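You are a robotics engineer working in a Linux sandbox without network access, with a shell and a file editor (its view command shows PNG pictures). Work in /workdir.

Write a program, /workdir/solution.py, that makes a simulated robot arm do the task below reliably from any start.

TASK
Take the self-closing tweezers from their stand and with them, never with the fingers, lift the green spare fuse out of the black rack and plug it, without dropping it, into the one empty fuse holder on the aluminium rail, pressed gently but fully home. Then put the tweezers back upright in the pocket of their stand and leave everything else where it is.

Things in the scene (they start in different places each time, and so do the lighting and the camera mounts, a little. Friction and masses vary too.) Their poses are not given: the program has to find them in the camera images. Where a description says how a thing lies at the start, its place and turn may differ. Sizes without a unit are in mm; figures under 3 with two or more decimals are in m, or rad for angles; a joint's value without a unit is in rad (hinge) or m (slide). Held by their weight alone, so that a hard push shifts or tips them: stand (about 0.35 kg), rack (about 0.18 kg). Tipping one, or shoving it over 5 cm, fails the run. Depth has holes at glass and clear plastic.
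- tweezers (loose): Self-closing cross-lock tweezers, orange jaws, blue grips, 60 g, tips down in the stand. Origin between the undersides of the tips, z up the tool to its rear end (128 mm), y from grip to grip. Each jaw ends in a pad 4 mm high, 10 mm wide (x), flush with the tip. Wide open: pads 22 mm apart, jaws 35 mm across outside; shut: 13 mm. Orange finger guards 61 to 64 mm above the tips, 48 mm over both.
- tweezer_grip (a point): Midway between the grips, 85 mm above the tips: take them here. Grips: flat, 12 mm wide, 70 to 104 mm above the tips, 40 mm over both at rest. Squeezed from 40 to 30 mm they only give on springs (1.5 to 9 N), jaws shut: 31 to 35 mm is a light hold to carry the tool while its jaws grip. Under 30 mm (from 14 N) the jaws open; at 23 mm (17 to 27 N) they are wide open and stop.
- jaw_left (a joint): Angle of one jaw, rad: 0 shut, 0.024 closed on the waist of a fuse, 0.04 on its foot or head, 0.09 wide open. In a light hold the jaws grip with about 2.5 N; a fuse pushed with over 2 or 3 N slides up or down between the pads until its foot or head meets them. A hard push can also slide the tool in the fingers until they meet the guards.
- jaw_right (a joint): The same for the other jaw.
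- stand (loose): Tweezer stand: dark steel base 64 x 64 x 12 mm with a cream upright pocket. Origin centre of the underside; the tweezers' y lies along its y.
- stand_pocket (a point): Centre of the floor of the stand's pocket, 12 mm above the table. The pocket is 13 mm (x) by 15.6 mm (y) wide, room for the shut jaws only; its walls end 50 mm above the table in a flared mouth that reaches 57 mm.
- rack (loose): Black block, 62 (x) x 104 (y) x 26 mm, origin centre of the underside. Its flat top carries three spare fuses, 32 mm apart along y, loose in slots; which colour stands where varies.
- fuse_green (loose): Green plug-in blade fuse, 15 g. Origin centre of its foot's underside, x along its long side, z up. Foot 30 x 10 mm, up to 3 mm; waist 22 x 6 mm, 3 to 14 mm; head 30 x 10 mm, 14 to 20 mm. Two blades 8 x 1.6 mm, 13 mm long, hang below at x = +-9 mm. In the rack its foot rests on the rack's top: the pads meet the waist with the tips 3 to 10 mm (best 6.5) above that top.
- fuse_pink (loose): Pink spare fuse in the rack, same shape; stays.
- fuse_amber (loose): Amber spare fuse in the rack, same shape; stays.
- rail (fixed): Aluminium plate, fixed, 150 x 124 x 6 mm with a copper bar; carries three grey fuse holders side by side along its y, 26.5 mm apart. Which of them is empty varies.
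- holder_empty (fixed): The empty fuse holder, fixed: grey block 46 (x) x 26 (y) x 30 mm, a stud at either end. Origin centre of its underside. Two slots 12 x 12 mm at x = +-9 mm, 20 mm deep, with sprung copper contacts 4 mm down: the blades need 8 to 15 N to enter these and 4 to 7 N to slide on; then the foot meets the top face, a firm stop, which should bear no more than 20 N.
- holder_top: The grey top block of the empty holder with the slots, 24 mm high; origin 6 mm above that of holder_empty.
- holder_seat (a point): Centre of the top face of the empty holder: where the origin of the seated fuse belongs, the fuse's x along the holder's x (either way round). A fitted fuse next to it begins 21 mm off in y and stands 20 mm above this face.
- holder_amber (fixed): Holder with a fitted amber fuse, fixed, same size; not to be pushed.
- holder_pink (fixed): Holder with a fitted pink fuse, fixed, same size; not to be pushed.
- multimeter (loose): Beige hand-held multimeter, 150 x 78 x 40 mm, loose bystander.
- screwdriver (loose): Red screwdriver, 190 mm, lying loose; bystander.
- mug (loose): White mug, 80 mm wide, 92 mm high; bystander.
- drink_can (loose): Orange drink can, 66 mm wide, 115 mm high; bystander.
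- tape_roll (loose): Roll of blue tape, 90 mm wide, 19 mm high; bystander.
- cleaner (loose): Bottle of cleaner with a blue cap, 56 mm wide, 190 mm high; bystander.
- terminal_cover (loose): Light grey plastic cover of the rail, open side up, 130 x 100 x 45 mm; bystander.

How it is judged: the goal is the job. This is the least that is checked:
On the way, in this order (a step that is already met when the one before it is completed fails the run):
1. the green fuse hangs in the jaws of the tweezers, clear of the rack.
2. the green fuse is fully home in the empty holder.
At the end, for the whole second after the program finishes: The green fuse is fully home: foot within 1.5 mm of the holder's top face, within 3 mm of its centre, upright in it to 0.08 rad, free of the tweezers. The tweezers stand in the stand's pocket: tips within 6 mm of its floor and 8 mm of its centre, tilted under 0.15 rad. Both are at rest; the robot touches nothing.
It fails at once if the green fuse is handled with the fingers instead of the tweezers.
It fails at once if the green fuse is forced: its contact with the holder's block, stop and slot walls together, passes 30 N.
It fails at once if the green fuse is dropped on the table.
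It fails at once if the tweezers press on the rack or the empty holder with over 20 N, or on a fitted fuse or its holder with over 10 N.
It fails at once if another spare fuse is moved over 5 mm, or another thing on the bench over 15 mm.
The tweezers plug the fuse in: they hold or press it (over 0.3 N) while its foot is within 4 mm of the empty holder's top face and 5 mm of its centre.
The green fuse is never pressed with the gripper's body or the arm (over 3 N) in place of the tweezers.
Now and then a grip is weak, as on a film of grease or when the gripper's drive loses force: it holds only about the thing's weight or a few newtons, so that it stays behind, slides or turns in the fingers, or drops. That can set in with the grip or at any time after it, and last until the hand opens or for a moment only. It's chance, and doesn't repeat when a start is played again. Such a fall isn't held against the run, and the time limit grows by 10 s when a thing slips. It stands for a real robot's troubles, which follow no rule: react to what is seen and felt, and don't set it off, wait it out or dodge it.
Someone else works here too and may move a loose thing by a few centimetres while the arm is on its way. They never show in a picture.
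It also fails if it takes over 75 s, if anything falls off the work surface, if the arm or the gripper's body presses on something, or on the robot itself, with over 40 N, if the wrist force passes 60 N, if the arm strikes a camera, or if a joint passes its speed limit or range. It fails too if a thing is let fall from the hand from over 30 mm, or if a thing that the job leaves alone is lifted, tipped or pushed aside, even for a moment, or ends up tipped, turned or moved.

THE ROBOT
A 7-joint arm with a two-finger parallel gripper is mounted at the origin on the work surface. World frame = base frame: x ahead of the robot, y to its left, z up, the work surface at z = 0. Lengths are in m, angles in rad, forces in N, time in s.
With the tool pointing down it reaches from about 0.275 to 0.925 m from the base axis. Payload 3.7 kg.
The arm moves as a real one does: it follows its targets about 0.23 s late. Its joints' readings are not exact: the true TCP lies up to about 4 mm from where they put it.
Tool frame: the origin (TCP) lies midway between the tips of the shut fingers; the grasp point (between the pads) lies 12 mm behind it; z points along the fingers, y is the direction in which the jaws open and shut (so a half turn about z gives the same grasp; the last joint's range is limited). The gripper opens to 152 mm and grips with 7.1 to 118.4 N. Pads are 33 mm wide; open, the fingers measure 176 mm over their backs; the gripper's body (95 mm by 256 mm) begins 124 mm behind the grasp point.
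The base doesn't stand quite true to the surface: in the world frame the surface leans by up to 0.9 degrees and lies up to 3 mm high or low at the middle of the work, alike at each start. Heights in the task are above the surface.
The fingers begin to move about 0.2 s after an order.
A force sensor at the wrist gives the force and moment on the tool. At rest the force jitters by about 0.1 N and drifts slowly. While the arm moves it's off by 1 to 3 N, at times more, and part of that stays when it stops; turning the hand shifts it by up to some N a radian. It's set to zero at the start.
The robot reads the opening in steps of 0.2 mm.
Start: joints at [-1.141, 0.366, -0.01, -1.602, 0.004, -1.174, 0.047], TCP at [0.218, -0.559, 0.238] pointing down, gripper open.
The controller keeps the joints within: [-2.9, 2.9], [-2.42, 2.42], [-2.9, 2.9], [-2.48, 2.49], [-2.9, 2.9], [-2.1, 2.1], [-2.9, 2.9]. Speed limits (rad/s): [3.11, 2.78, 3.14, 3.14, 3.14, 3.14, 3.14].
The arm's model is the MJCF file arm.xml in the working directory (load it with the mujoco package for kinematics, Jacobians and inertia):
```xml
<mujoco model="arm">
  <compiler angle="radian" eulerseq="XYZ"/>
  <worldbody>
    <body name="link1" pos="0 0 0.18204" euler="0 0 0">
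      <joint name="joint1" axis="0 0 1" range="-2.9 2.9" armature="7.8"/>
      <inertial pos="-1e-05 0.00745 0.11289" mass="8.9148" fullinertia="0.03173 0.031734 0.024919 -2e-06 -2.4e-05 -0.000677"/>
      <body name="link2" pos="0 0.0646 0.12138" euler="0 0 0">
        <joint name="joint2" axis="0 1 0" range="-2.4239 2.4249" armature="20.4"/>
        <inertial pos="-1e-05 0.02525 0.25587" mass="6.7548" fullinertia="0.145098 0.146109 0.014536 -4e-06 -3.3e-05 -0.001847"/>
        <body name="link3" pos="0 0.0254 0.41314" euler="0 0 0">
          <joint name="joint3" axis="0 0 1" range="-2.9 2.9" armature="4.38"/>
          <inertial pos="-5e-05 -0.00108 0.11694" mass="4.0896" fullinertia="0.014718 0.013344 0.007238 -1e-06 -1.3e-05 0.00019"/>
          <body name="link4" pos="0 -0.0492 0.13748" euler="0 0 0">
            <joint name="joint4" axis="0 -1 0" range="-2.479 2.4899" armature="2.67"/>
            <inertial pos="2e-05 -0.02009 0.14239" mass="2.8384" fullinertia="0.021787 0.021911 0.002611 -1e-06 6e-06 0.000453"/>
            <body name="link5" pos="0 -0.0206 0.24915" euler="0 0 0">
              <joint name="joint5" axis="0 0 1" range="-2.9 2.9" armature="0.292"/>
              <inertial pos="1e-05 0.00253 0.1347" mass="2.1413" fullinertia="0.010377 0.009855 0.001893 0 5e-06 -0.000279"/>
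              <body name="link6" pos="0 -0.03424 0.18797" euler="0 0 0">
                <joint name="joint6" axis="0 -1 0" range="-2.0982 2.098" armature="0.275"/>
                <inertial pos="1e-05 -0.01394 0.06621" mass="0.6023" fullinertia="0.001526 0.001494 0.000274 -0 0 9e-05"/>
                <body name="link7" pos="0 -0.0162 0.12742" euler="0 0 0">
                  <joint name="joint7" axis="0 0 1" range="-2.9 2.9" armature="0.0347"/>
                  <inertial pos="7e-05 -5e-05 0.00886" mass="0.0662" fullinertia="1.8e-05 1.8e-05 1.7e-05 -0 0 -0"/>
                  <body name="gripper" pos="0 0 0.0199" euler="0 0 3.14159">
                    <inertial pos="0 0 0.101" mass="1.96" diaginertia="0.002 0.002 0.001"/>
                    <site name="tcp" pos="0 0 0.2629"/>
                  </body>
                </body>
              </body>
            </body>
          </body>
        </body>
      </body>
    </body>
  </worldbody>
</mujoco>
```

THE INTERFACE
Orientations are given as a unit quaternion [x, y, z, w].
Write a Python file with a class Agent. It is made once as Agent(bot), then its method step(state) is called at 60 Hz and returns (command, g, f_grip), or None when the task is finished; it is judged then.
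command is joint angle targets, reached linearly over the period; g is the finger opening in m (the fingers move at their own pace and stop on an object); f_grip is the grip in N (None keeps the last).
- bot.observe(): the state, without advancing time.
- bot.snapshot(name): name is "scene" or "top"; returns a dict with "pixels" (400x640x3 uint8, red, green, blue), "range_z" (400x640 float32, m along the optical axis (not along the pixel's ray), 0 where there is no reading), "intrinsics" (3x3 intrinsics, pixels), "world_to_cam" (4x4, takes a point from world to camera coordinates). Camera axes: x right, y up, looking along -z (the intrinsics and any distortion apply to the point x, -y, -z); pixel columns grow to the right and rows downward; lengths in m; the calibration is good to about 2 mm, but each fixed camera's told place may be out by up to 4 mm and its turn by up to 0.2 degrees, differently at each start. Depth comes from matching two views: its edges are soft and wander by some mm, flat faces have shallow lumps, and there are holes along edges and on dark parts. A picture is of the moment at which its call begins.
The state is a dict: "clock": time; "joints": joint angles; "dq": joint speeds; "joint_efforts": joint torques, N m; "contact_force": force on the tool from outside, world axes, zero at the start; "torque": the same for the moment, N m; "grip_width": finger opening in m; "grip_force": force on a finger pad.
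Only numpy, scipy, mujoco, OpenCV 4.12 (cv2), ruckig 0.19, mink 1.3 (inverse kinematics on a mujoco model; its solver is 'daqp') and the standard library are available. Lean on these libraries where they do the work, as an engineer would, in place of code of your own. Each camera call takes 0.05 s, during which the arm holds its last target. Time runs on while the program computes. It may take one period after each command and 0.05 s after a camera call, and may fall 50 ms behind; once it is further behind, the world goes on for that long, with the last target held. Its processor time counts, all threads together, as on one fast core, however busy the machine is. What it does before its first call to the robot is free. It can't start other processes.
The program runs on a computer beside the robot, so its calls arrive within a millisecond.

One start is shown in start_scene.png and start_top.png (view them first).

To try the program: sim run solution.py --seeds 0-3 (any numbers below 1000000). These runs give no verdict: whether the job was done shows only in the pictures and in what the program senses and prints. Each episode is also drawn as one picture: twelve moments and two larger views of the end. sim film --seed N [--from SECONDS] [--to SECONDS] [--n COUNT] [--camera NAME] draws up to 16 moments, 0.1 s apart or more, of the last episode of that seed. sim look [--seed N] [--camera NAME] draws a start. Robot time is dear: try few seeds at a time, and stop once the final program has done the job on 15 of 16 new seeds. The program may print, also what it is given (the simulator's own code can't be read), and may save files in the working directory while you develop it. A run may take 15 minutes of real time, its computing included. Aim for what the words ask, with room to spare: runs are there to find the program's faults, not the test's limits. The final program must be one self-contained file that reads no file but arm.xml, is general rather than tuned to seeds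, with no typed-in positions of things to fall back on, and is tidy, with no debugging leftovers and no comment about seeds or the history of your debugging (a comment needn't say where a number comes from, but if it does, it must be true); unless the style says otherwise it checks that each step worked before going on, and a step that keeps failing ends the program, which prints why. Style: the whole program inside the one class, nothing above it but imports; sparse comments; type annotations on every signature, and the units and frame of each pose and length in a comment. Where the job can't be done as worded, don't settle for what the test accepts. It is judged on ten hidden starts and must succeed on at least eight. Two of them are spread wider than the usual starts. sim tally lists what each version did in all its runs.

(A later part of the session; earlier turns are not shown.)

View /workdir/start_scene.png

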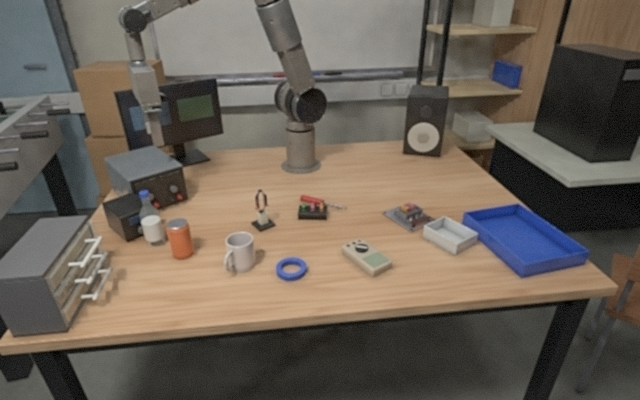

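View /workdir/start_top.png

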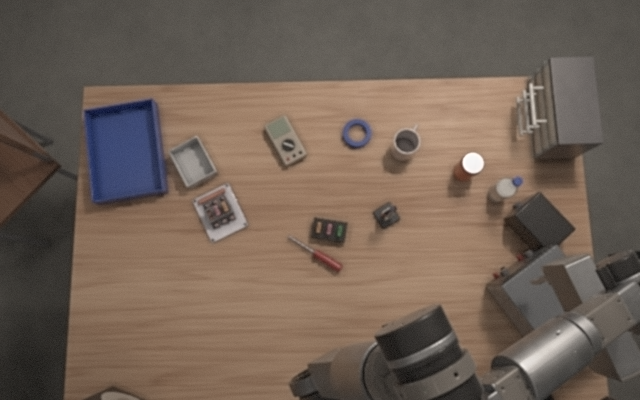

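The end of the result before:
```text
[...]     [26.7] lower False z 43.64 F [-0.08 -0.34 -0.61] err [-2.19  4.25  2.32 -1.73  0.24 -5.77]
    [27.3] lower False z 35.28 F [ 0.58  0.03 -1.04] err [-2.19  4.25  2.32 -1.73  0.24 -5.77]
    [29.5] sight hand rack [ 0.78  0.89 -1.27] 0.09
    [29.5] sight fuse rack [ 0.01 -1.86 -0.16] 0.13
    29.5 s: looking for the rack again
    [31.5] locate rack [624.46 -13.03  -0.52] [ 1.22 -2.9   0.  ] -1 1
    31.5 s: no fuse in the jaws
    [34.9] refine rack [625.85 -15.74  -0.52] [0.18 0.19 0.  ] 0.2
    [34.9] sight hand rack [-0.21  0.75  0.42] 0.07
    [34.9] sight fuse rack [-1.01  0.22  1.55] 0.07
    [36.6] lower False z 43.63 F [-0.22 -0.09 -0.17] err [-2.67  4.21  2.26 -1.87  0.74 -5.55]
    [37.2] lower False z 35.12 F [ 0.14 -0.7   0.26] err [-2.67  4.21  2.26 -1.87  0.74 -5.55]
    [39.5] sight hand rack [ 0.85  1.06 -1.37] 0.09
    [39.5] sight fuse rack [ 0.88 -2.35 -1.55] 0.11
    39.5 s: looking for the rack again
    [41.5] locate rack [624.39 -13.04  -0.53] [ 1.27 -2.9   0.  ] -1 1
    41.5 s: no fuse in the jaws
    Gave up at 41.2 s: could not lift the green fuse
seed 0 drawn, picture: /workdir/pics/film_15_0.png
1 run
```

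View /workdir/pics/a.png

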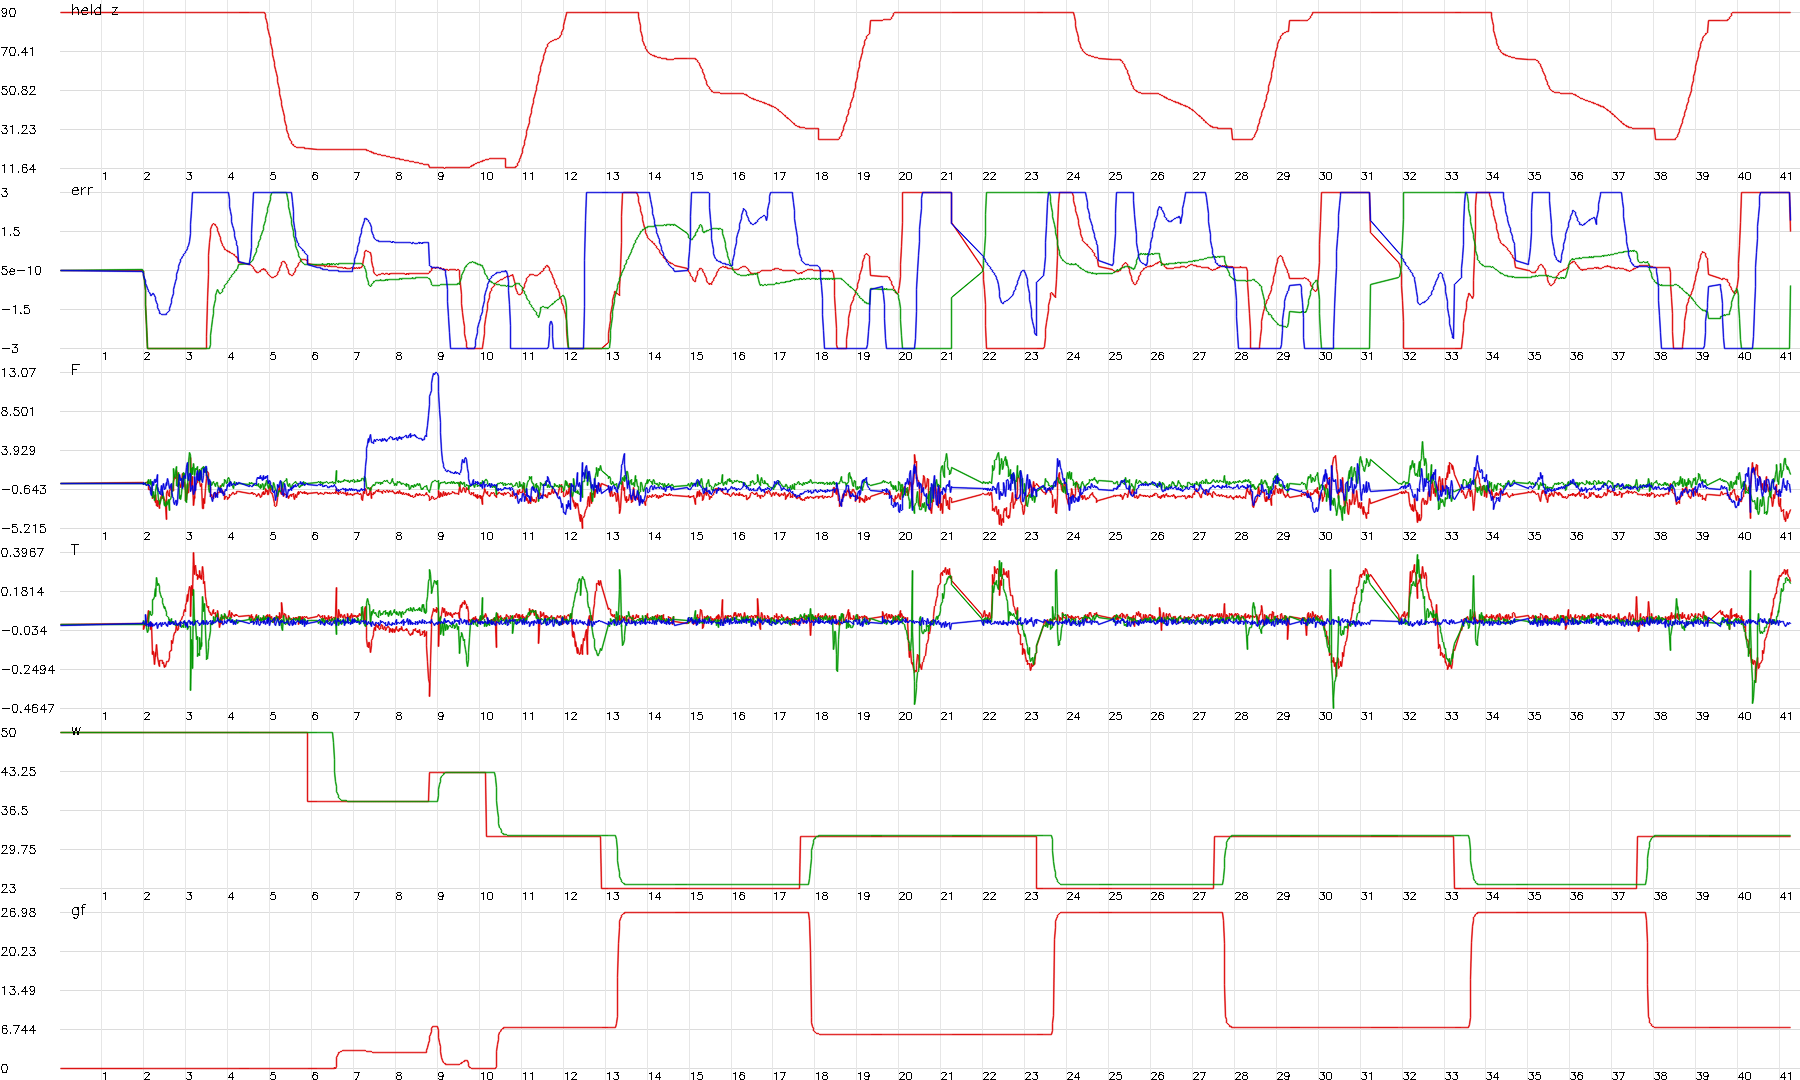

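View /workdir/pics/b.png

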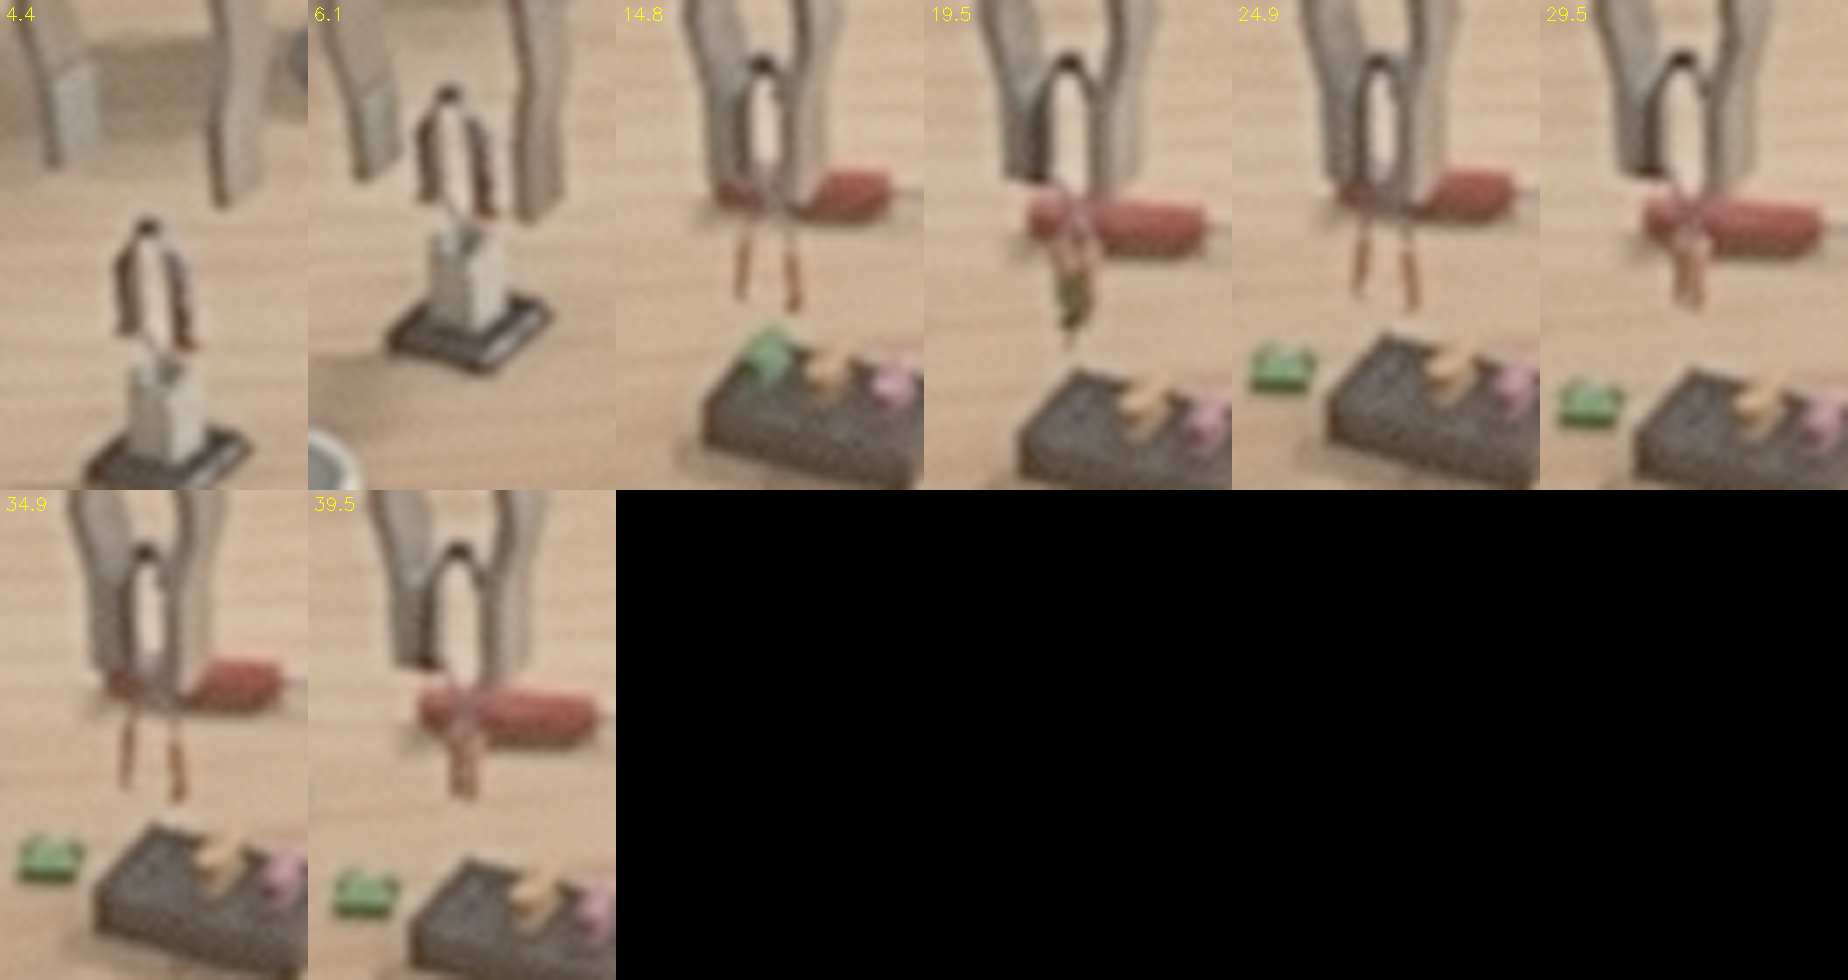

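```bash
cd /workdir; cat > dev/t6.py <<'E'
import sys;sys.path.insert(0,'dev')
from vw import *
from plot import plot
np.set_printoptions(precision=2,suppress=True,linewidth=200)
L,V=load('last')
for v in V:
    a=agent(v)
    if v['cam']=='scene' and a.loaded:
        pose=a._pose(*a.scene_shift['rack'])@a._held('fuse')
        P=np.array([a._colour(v,pose,x,0,z,.001) for x in(-.01,0,.01) for z in(.002,.008,.017)]);print(v['t'],v['state']['grip_force'],P[:,1]/P[:,0],P[4])
L=L[(L[:,0]>12)&(L[:,0]<21)]
b=lambda p:np.arctan2(p[:,1],p[:,0])
plot(L[:,0],[('bearing',np.clip(np.c_[b(L[:,1:3]),b(L[:,4:6])],np.median(b(L[:,1:3]))-.012,np.median(b(L[:,1:3]))+.012)),('z',L[:,[3,6]]),('T',L[:,10:13])],'pics/a.png',H=300)
E
python dev/t6.py
```

View /workdir/pics/a.png

```text
19.475 5.828808546066284 [0.79 0.78 0.75 0.81 0.82 0.77 0.81 0.85 0.83] [95.   77.87 51.67]
29.4583 6.979174241423607 [0.78 0.77 0.74 0.8  0.76 0.72 0.84 0.81 0.76] [145.62 111.04  86.04]
39.4583 6.973213478922844 [0.77 0.77 0.75 0.79 0.75 0.73 0.84 0.81 0.75] [131.11  98.    73.31]
```

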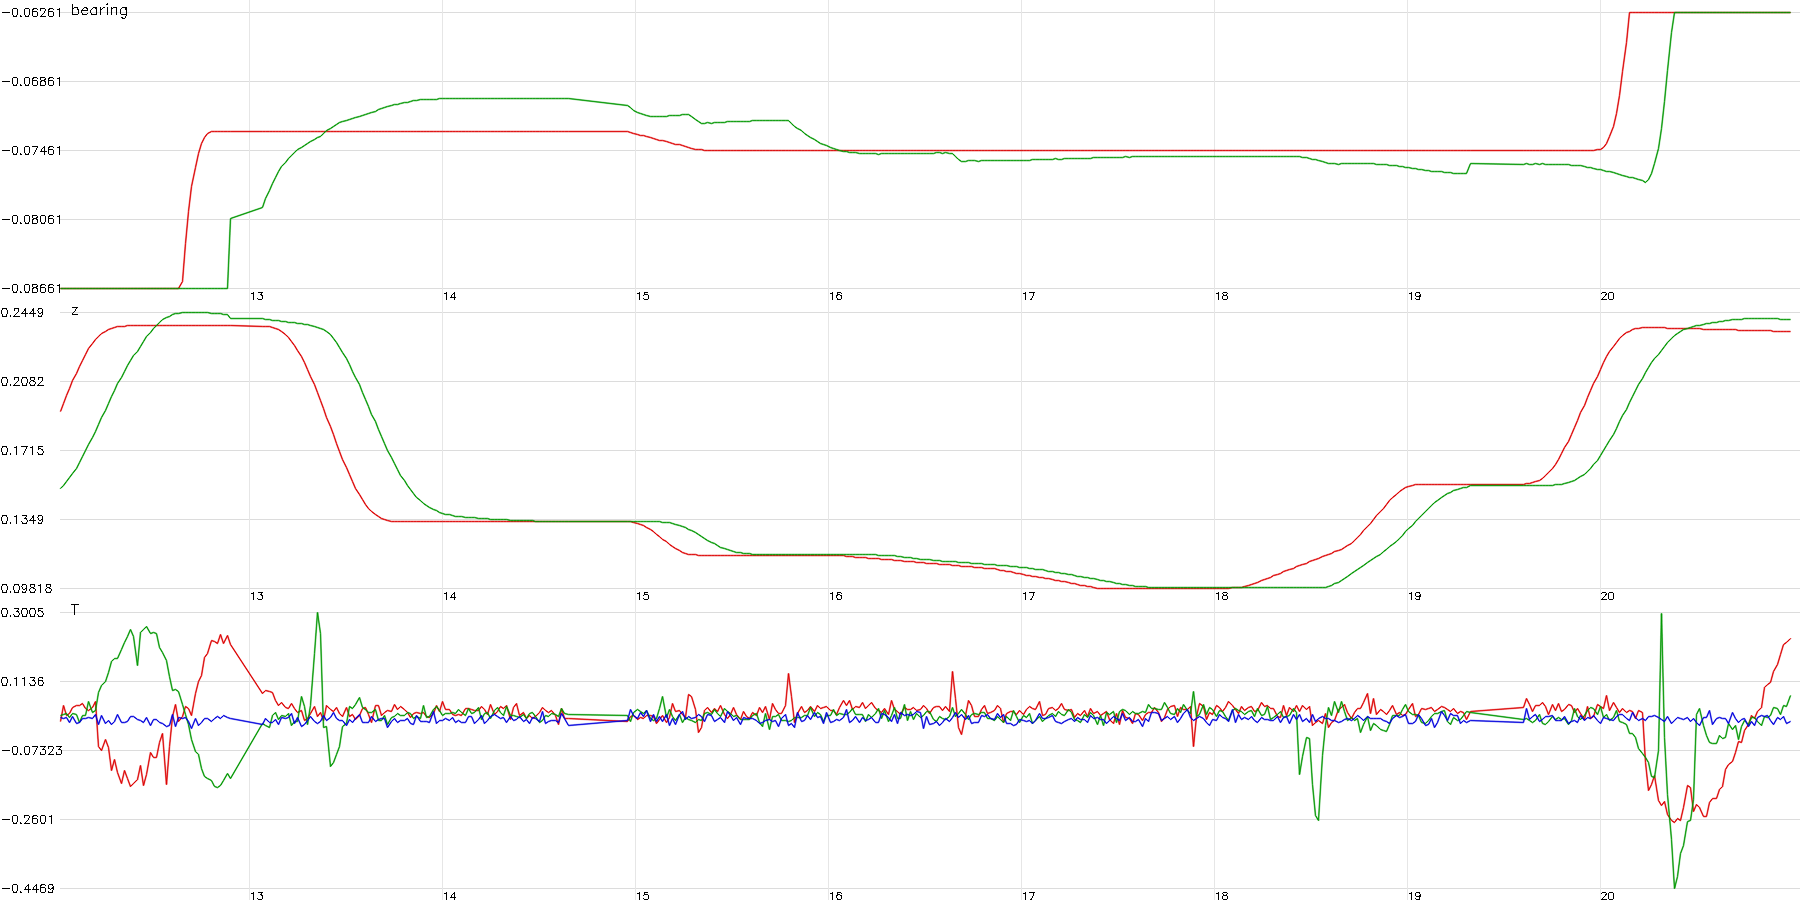

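```bash
cd /workdir; cat > dev/ed.py <<'E'
s=open('solution.py').read()
def rep(a,b):
    global s
    assert s.count(a)>=1,a
    s=s.replace(a,b)
def between(a,b,new):
    global s
    i=s.index(a);j=s.index(b,i);s=s[:i]+new+s[j:]
def save():open('solution.py','w').write(s)
E
cat > /tmp/e.py <<'E'
import sys;sys.path.insert(0,'dev');from ed import *
rep('''        self._sight_tool("rack", view)
        if not self._has_fuse("rack", view):
            self.loaded = False
            yield from self._find_again("rack")
            return self._report("no fuse in the jaws")
        return True''','''        if self._is_green("rack", view, foot) and not self._feels_fuse():
            self.loaded = False
            yield from self._find_again("rack")
            return self._report("the fuse stayed in the rack")
        self._sight_tool("rack", view)
        return True''')
rep('''        if not self._has_fuse("rail", view):
            raise RuntimeError("the fuse is no longer in the jaws")
''','')
between("    def _has_fuse(","    def _is_green(",'''    def _feels_fuse(self) -> bool:
        # A fuse holds the jaws apart, which eases the grips' springs.
        return self.state["grip_force"] < 0.92 * self.empty_grip

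''')
save()
E
python /tmp/e.py
sed -i "s/s.target\[3\]\])/s.target[3],s.ik.q,st['joints']])/" dev/wrap.py
cat >> dev/pl.py <<'E'
E=L[:,25:32]-np.array([np.interp(L[:,0]-.23,L[:,0],L[:,18+k]) for k in range(7)]).T
plot(L[:,0],[(f'j{k+1}',np.clip(E[:,k],-.005,.005)*1e3) for k in range(7)],'pics/c.png',H=130)
E
sim run dev/wrap.py --seeds 0; python dev/pl.py; python dev/vw.py last
```

View /workdir/pics/a.png

View /workdir/pics/b.png

View /workdir/pics/c.png

```text
seed 0: ran (50.98 s, 2.31 s of it while the program computed)
  peaks (forces smoothed over 0.04 s; joint_speed as a share of its limit): {'wrist_N': 13.52, 'joint_speed': 0.36}
  printed:
    ID 1799215689.361
    [0.3] locate rack [626.   -13.65  -0.5 ] [ 0.89 -2.24  0.  ] -1 0
    [0.3] locate rail [416.81 333.9    0.19] [ 4.57 -3.89  0.  ] -1 1
    [0.3] locate stand [ 480.17 -161.93   -0.56] [ 3.74 -1.42  0.  ] -1 1
    [4.4] refine stand [ 484.35 -163.09   -0.56] [0.44 0.26 0.  ] 0.11
    [4.4] sight hand stand [-1.99  4.22  3.45] 0.1
    [6.0] refine stand [ 482.85 -162.71   -0.56] [-1.06  0.64  0.  ] 0.17
    [8.8] lower True z 13.01 F [-0.35 -1.25 11.12] err [-2.61  3.87  2.65  0.    0.    0.  ]
    [14.8] refine rack [626.85 -16.1   -0.5 ] [-0.03 -0.2   0.  ] 0.13
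    [14.8] sight hand rack [ 0.27  0.49 -0.4 ] 0.06
    [14.8] sight fuse rack [-0.94  1.01  1.51] 0.09
    [16.9] lower False z 43.71 F [ 0.22 -0.59 -0.05] err [-3.28  4.12  1.99 -0.16  0.    0.  ]
    [17.5] lower False z 35.29 F [ 0.06 -0.43 -0.53] err [-3.28  4.12  1.99 -0.16  0.    0.  ]
    [19.6] sight hand rack [ 0.81  0.09 -1.39] 0.08
    [19.6] sight fuse rack [ 0.05  0.48 -0.03] 0.02
    [23.4] sight hand rail [-1.3  -1.85  1.27] 0.1
    [23.4] sight fuse rail [ 0.97  1.54 -0.75] 0.03
    [26.1] lower False z 47.75 F [0.08 0.16 0.27] err [-3.29  4.23  1.9  -0.12 -0.17 -3.  ]
    [29.0] lower False z 38.61 F [-0.33  2.43  4.09] err [-3.29  4.23  1.9  -0.12 -0.17 -3.  ]
    [34.4] lower True z 33.94 F [ 0.14  1.18 14.18] err [-3.29  4.23  1.9  -0.12 -0.17 -3.  ]
    [42.5] refine stand [ 484.01 -163.1    -0.56] [0.1  0.25 0.  ] 0.18
    [42.5] sight hand stand [-0.32  0.12  0.6 ] 0.1
    [42.5] sight fuse stand [-0.57  0.98  0.89] 0.05
    [44.7] lower False z 47.85 F [-0.98 -0.56 -0.17] err [-3.28  4.28  1.96 -0.4   0.11 -3.  ]
    [45.7] lower False z 21.16 F [-0.54 -0.63  0.72] err [-3.28  4.28  1.96 -0.4   0.11 -3.  ]
    [46.6] lower True z 11.12 F [-0.04 -0.09  4.84] err [-3.28  4.28  1.96 -0.4   0.11 -3.  ]
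    [49.6] refine stand [ 484.14 -162.95   -0.56] [0.23 0.4  0.  ] 0.13
    Done at 49.6 s
seed 0 drawn, picture: /workdir/pics/film_16_0.png
1 run
```

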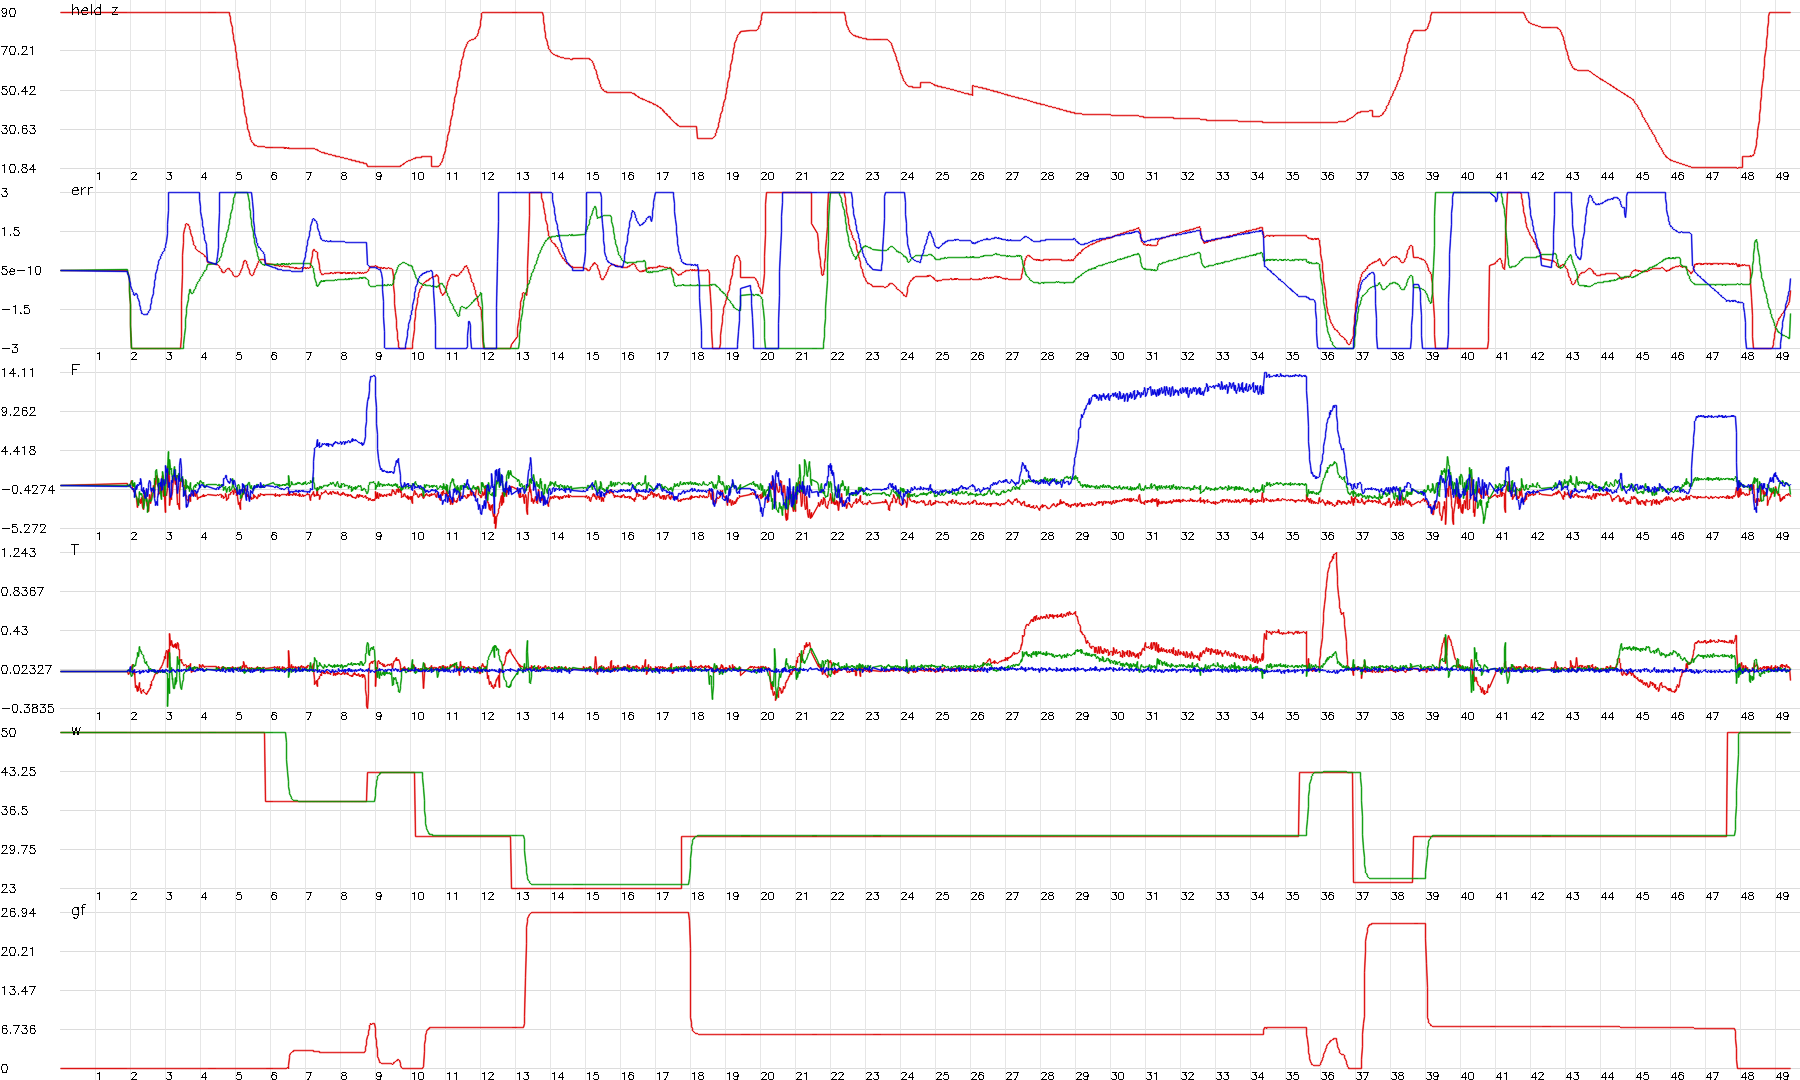

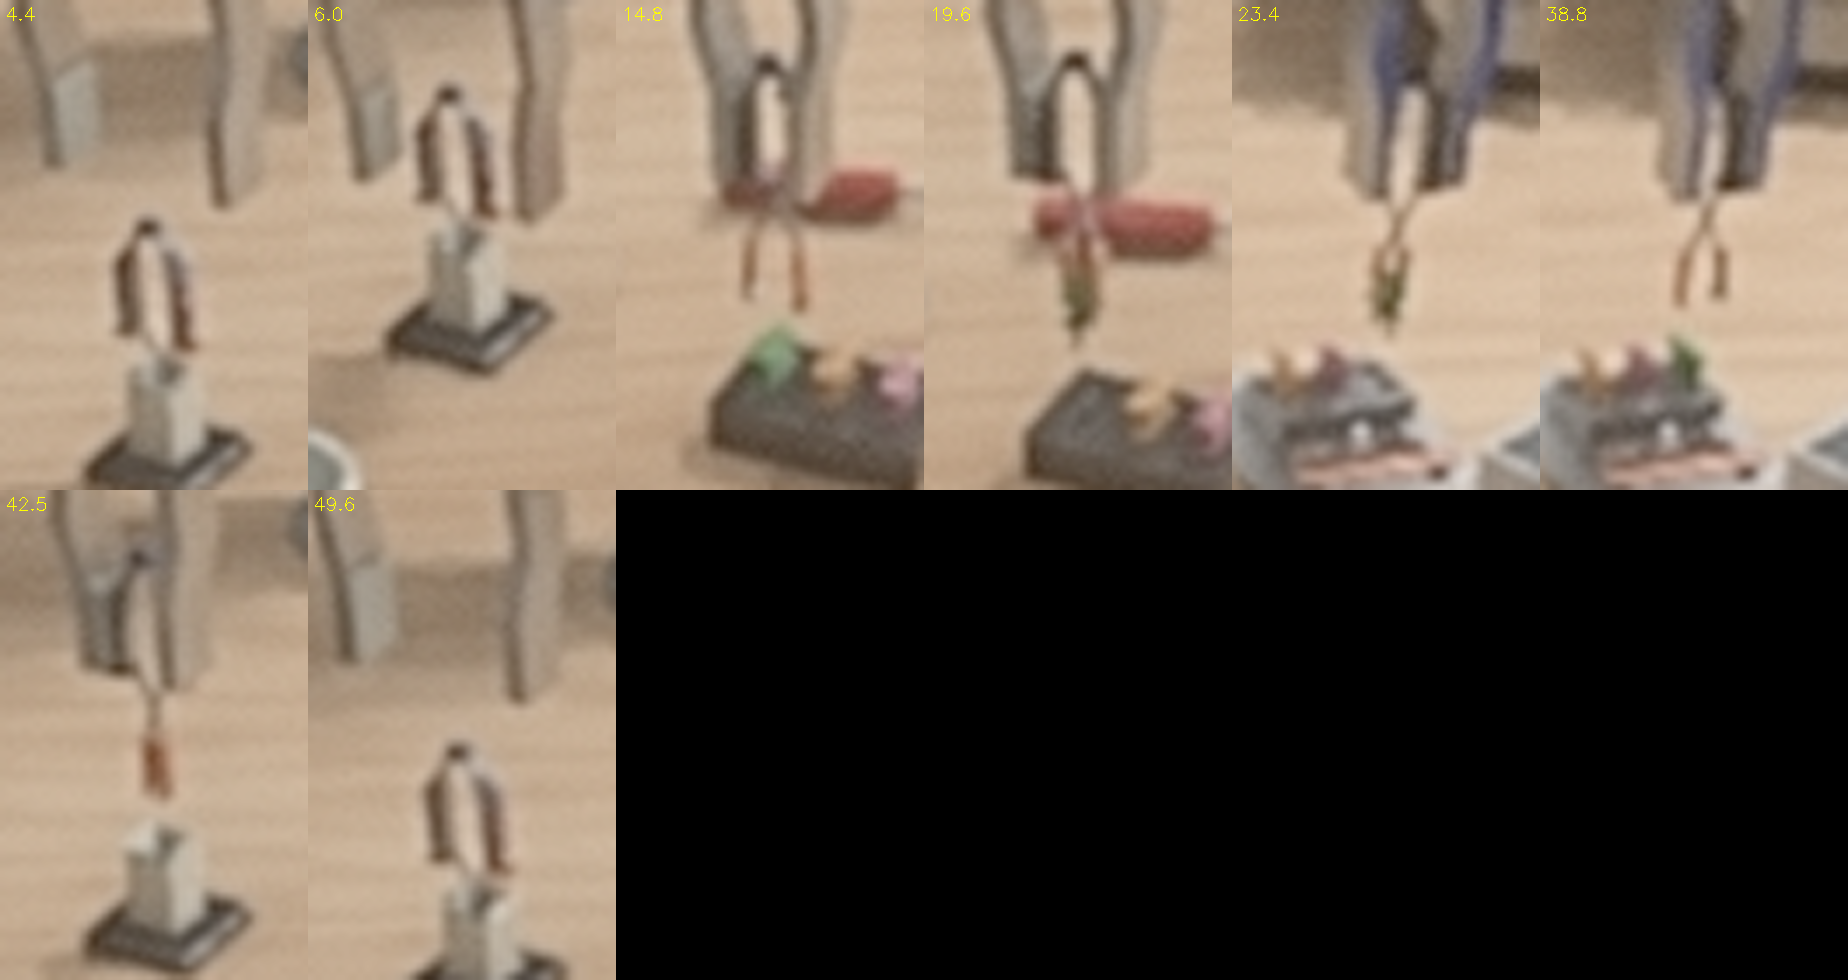

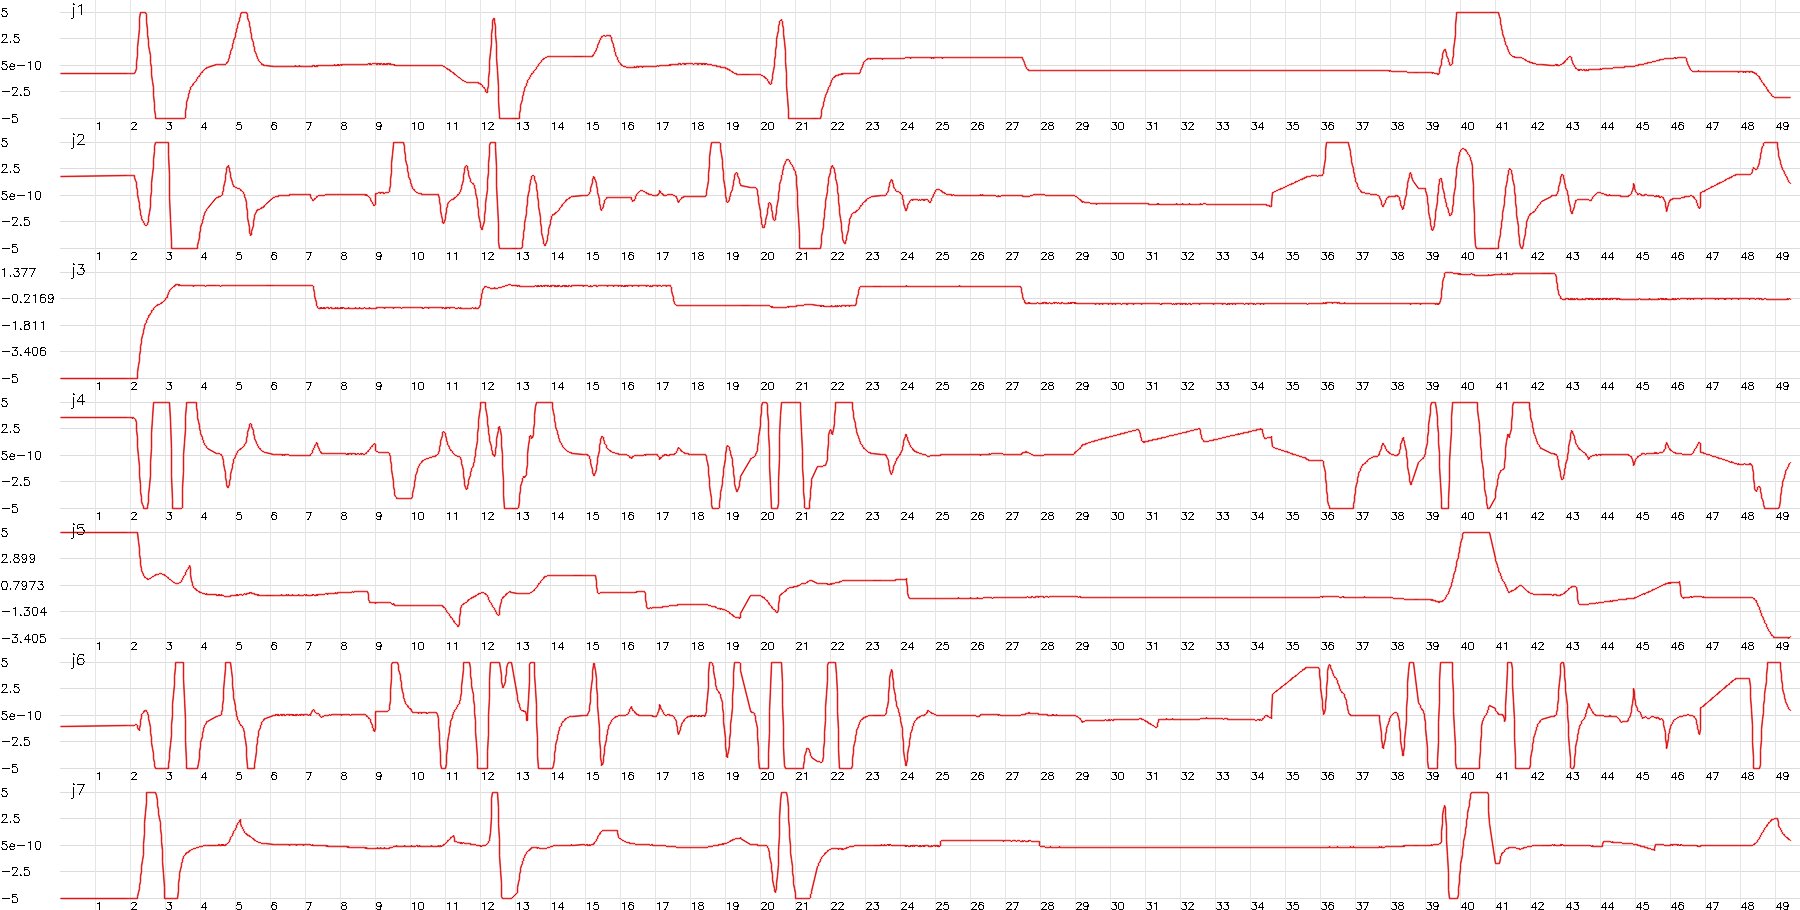

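```bash
cd /workdir; python dev/pl.py last 24 39; python - <<'E'
import cv2
a=cv2.imread('pics/film_16_0.png');print(a.shape)
cv2.imwrite('pics/b.png',np.hstack([cv2.resize(a[920:1000,145:225],None,fx=10,fy=10,interpolation=cv2.INTER_CUBIC),cv2.resize(a[865:915,962:1012],None,fx=16,fy=16,interpolation=cv2.INTER_CUBIC)])) if (np:=__import__('numpy')) else 0
E
```

View /workdir/pics/a.png

View /workdir/pics/b.png

```text
(1125, 1200, 3)
```

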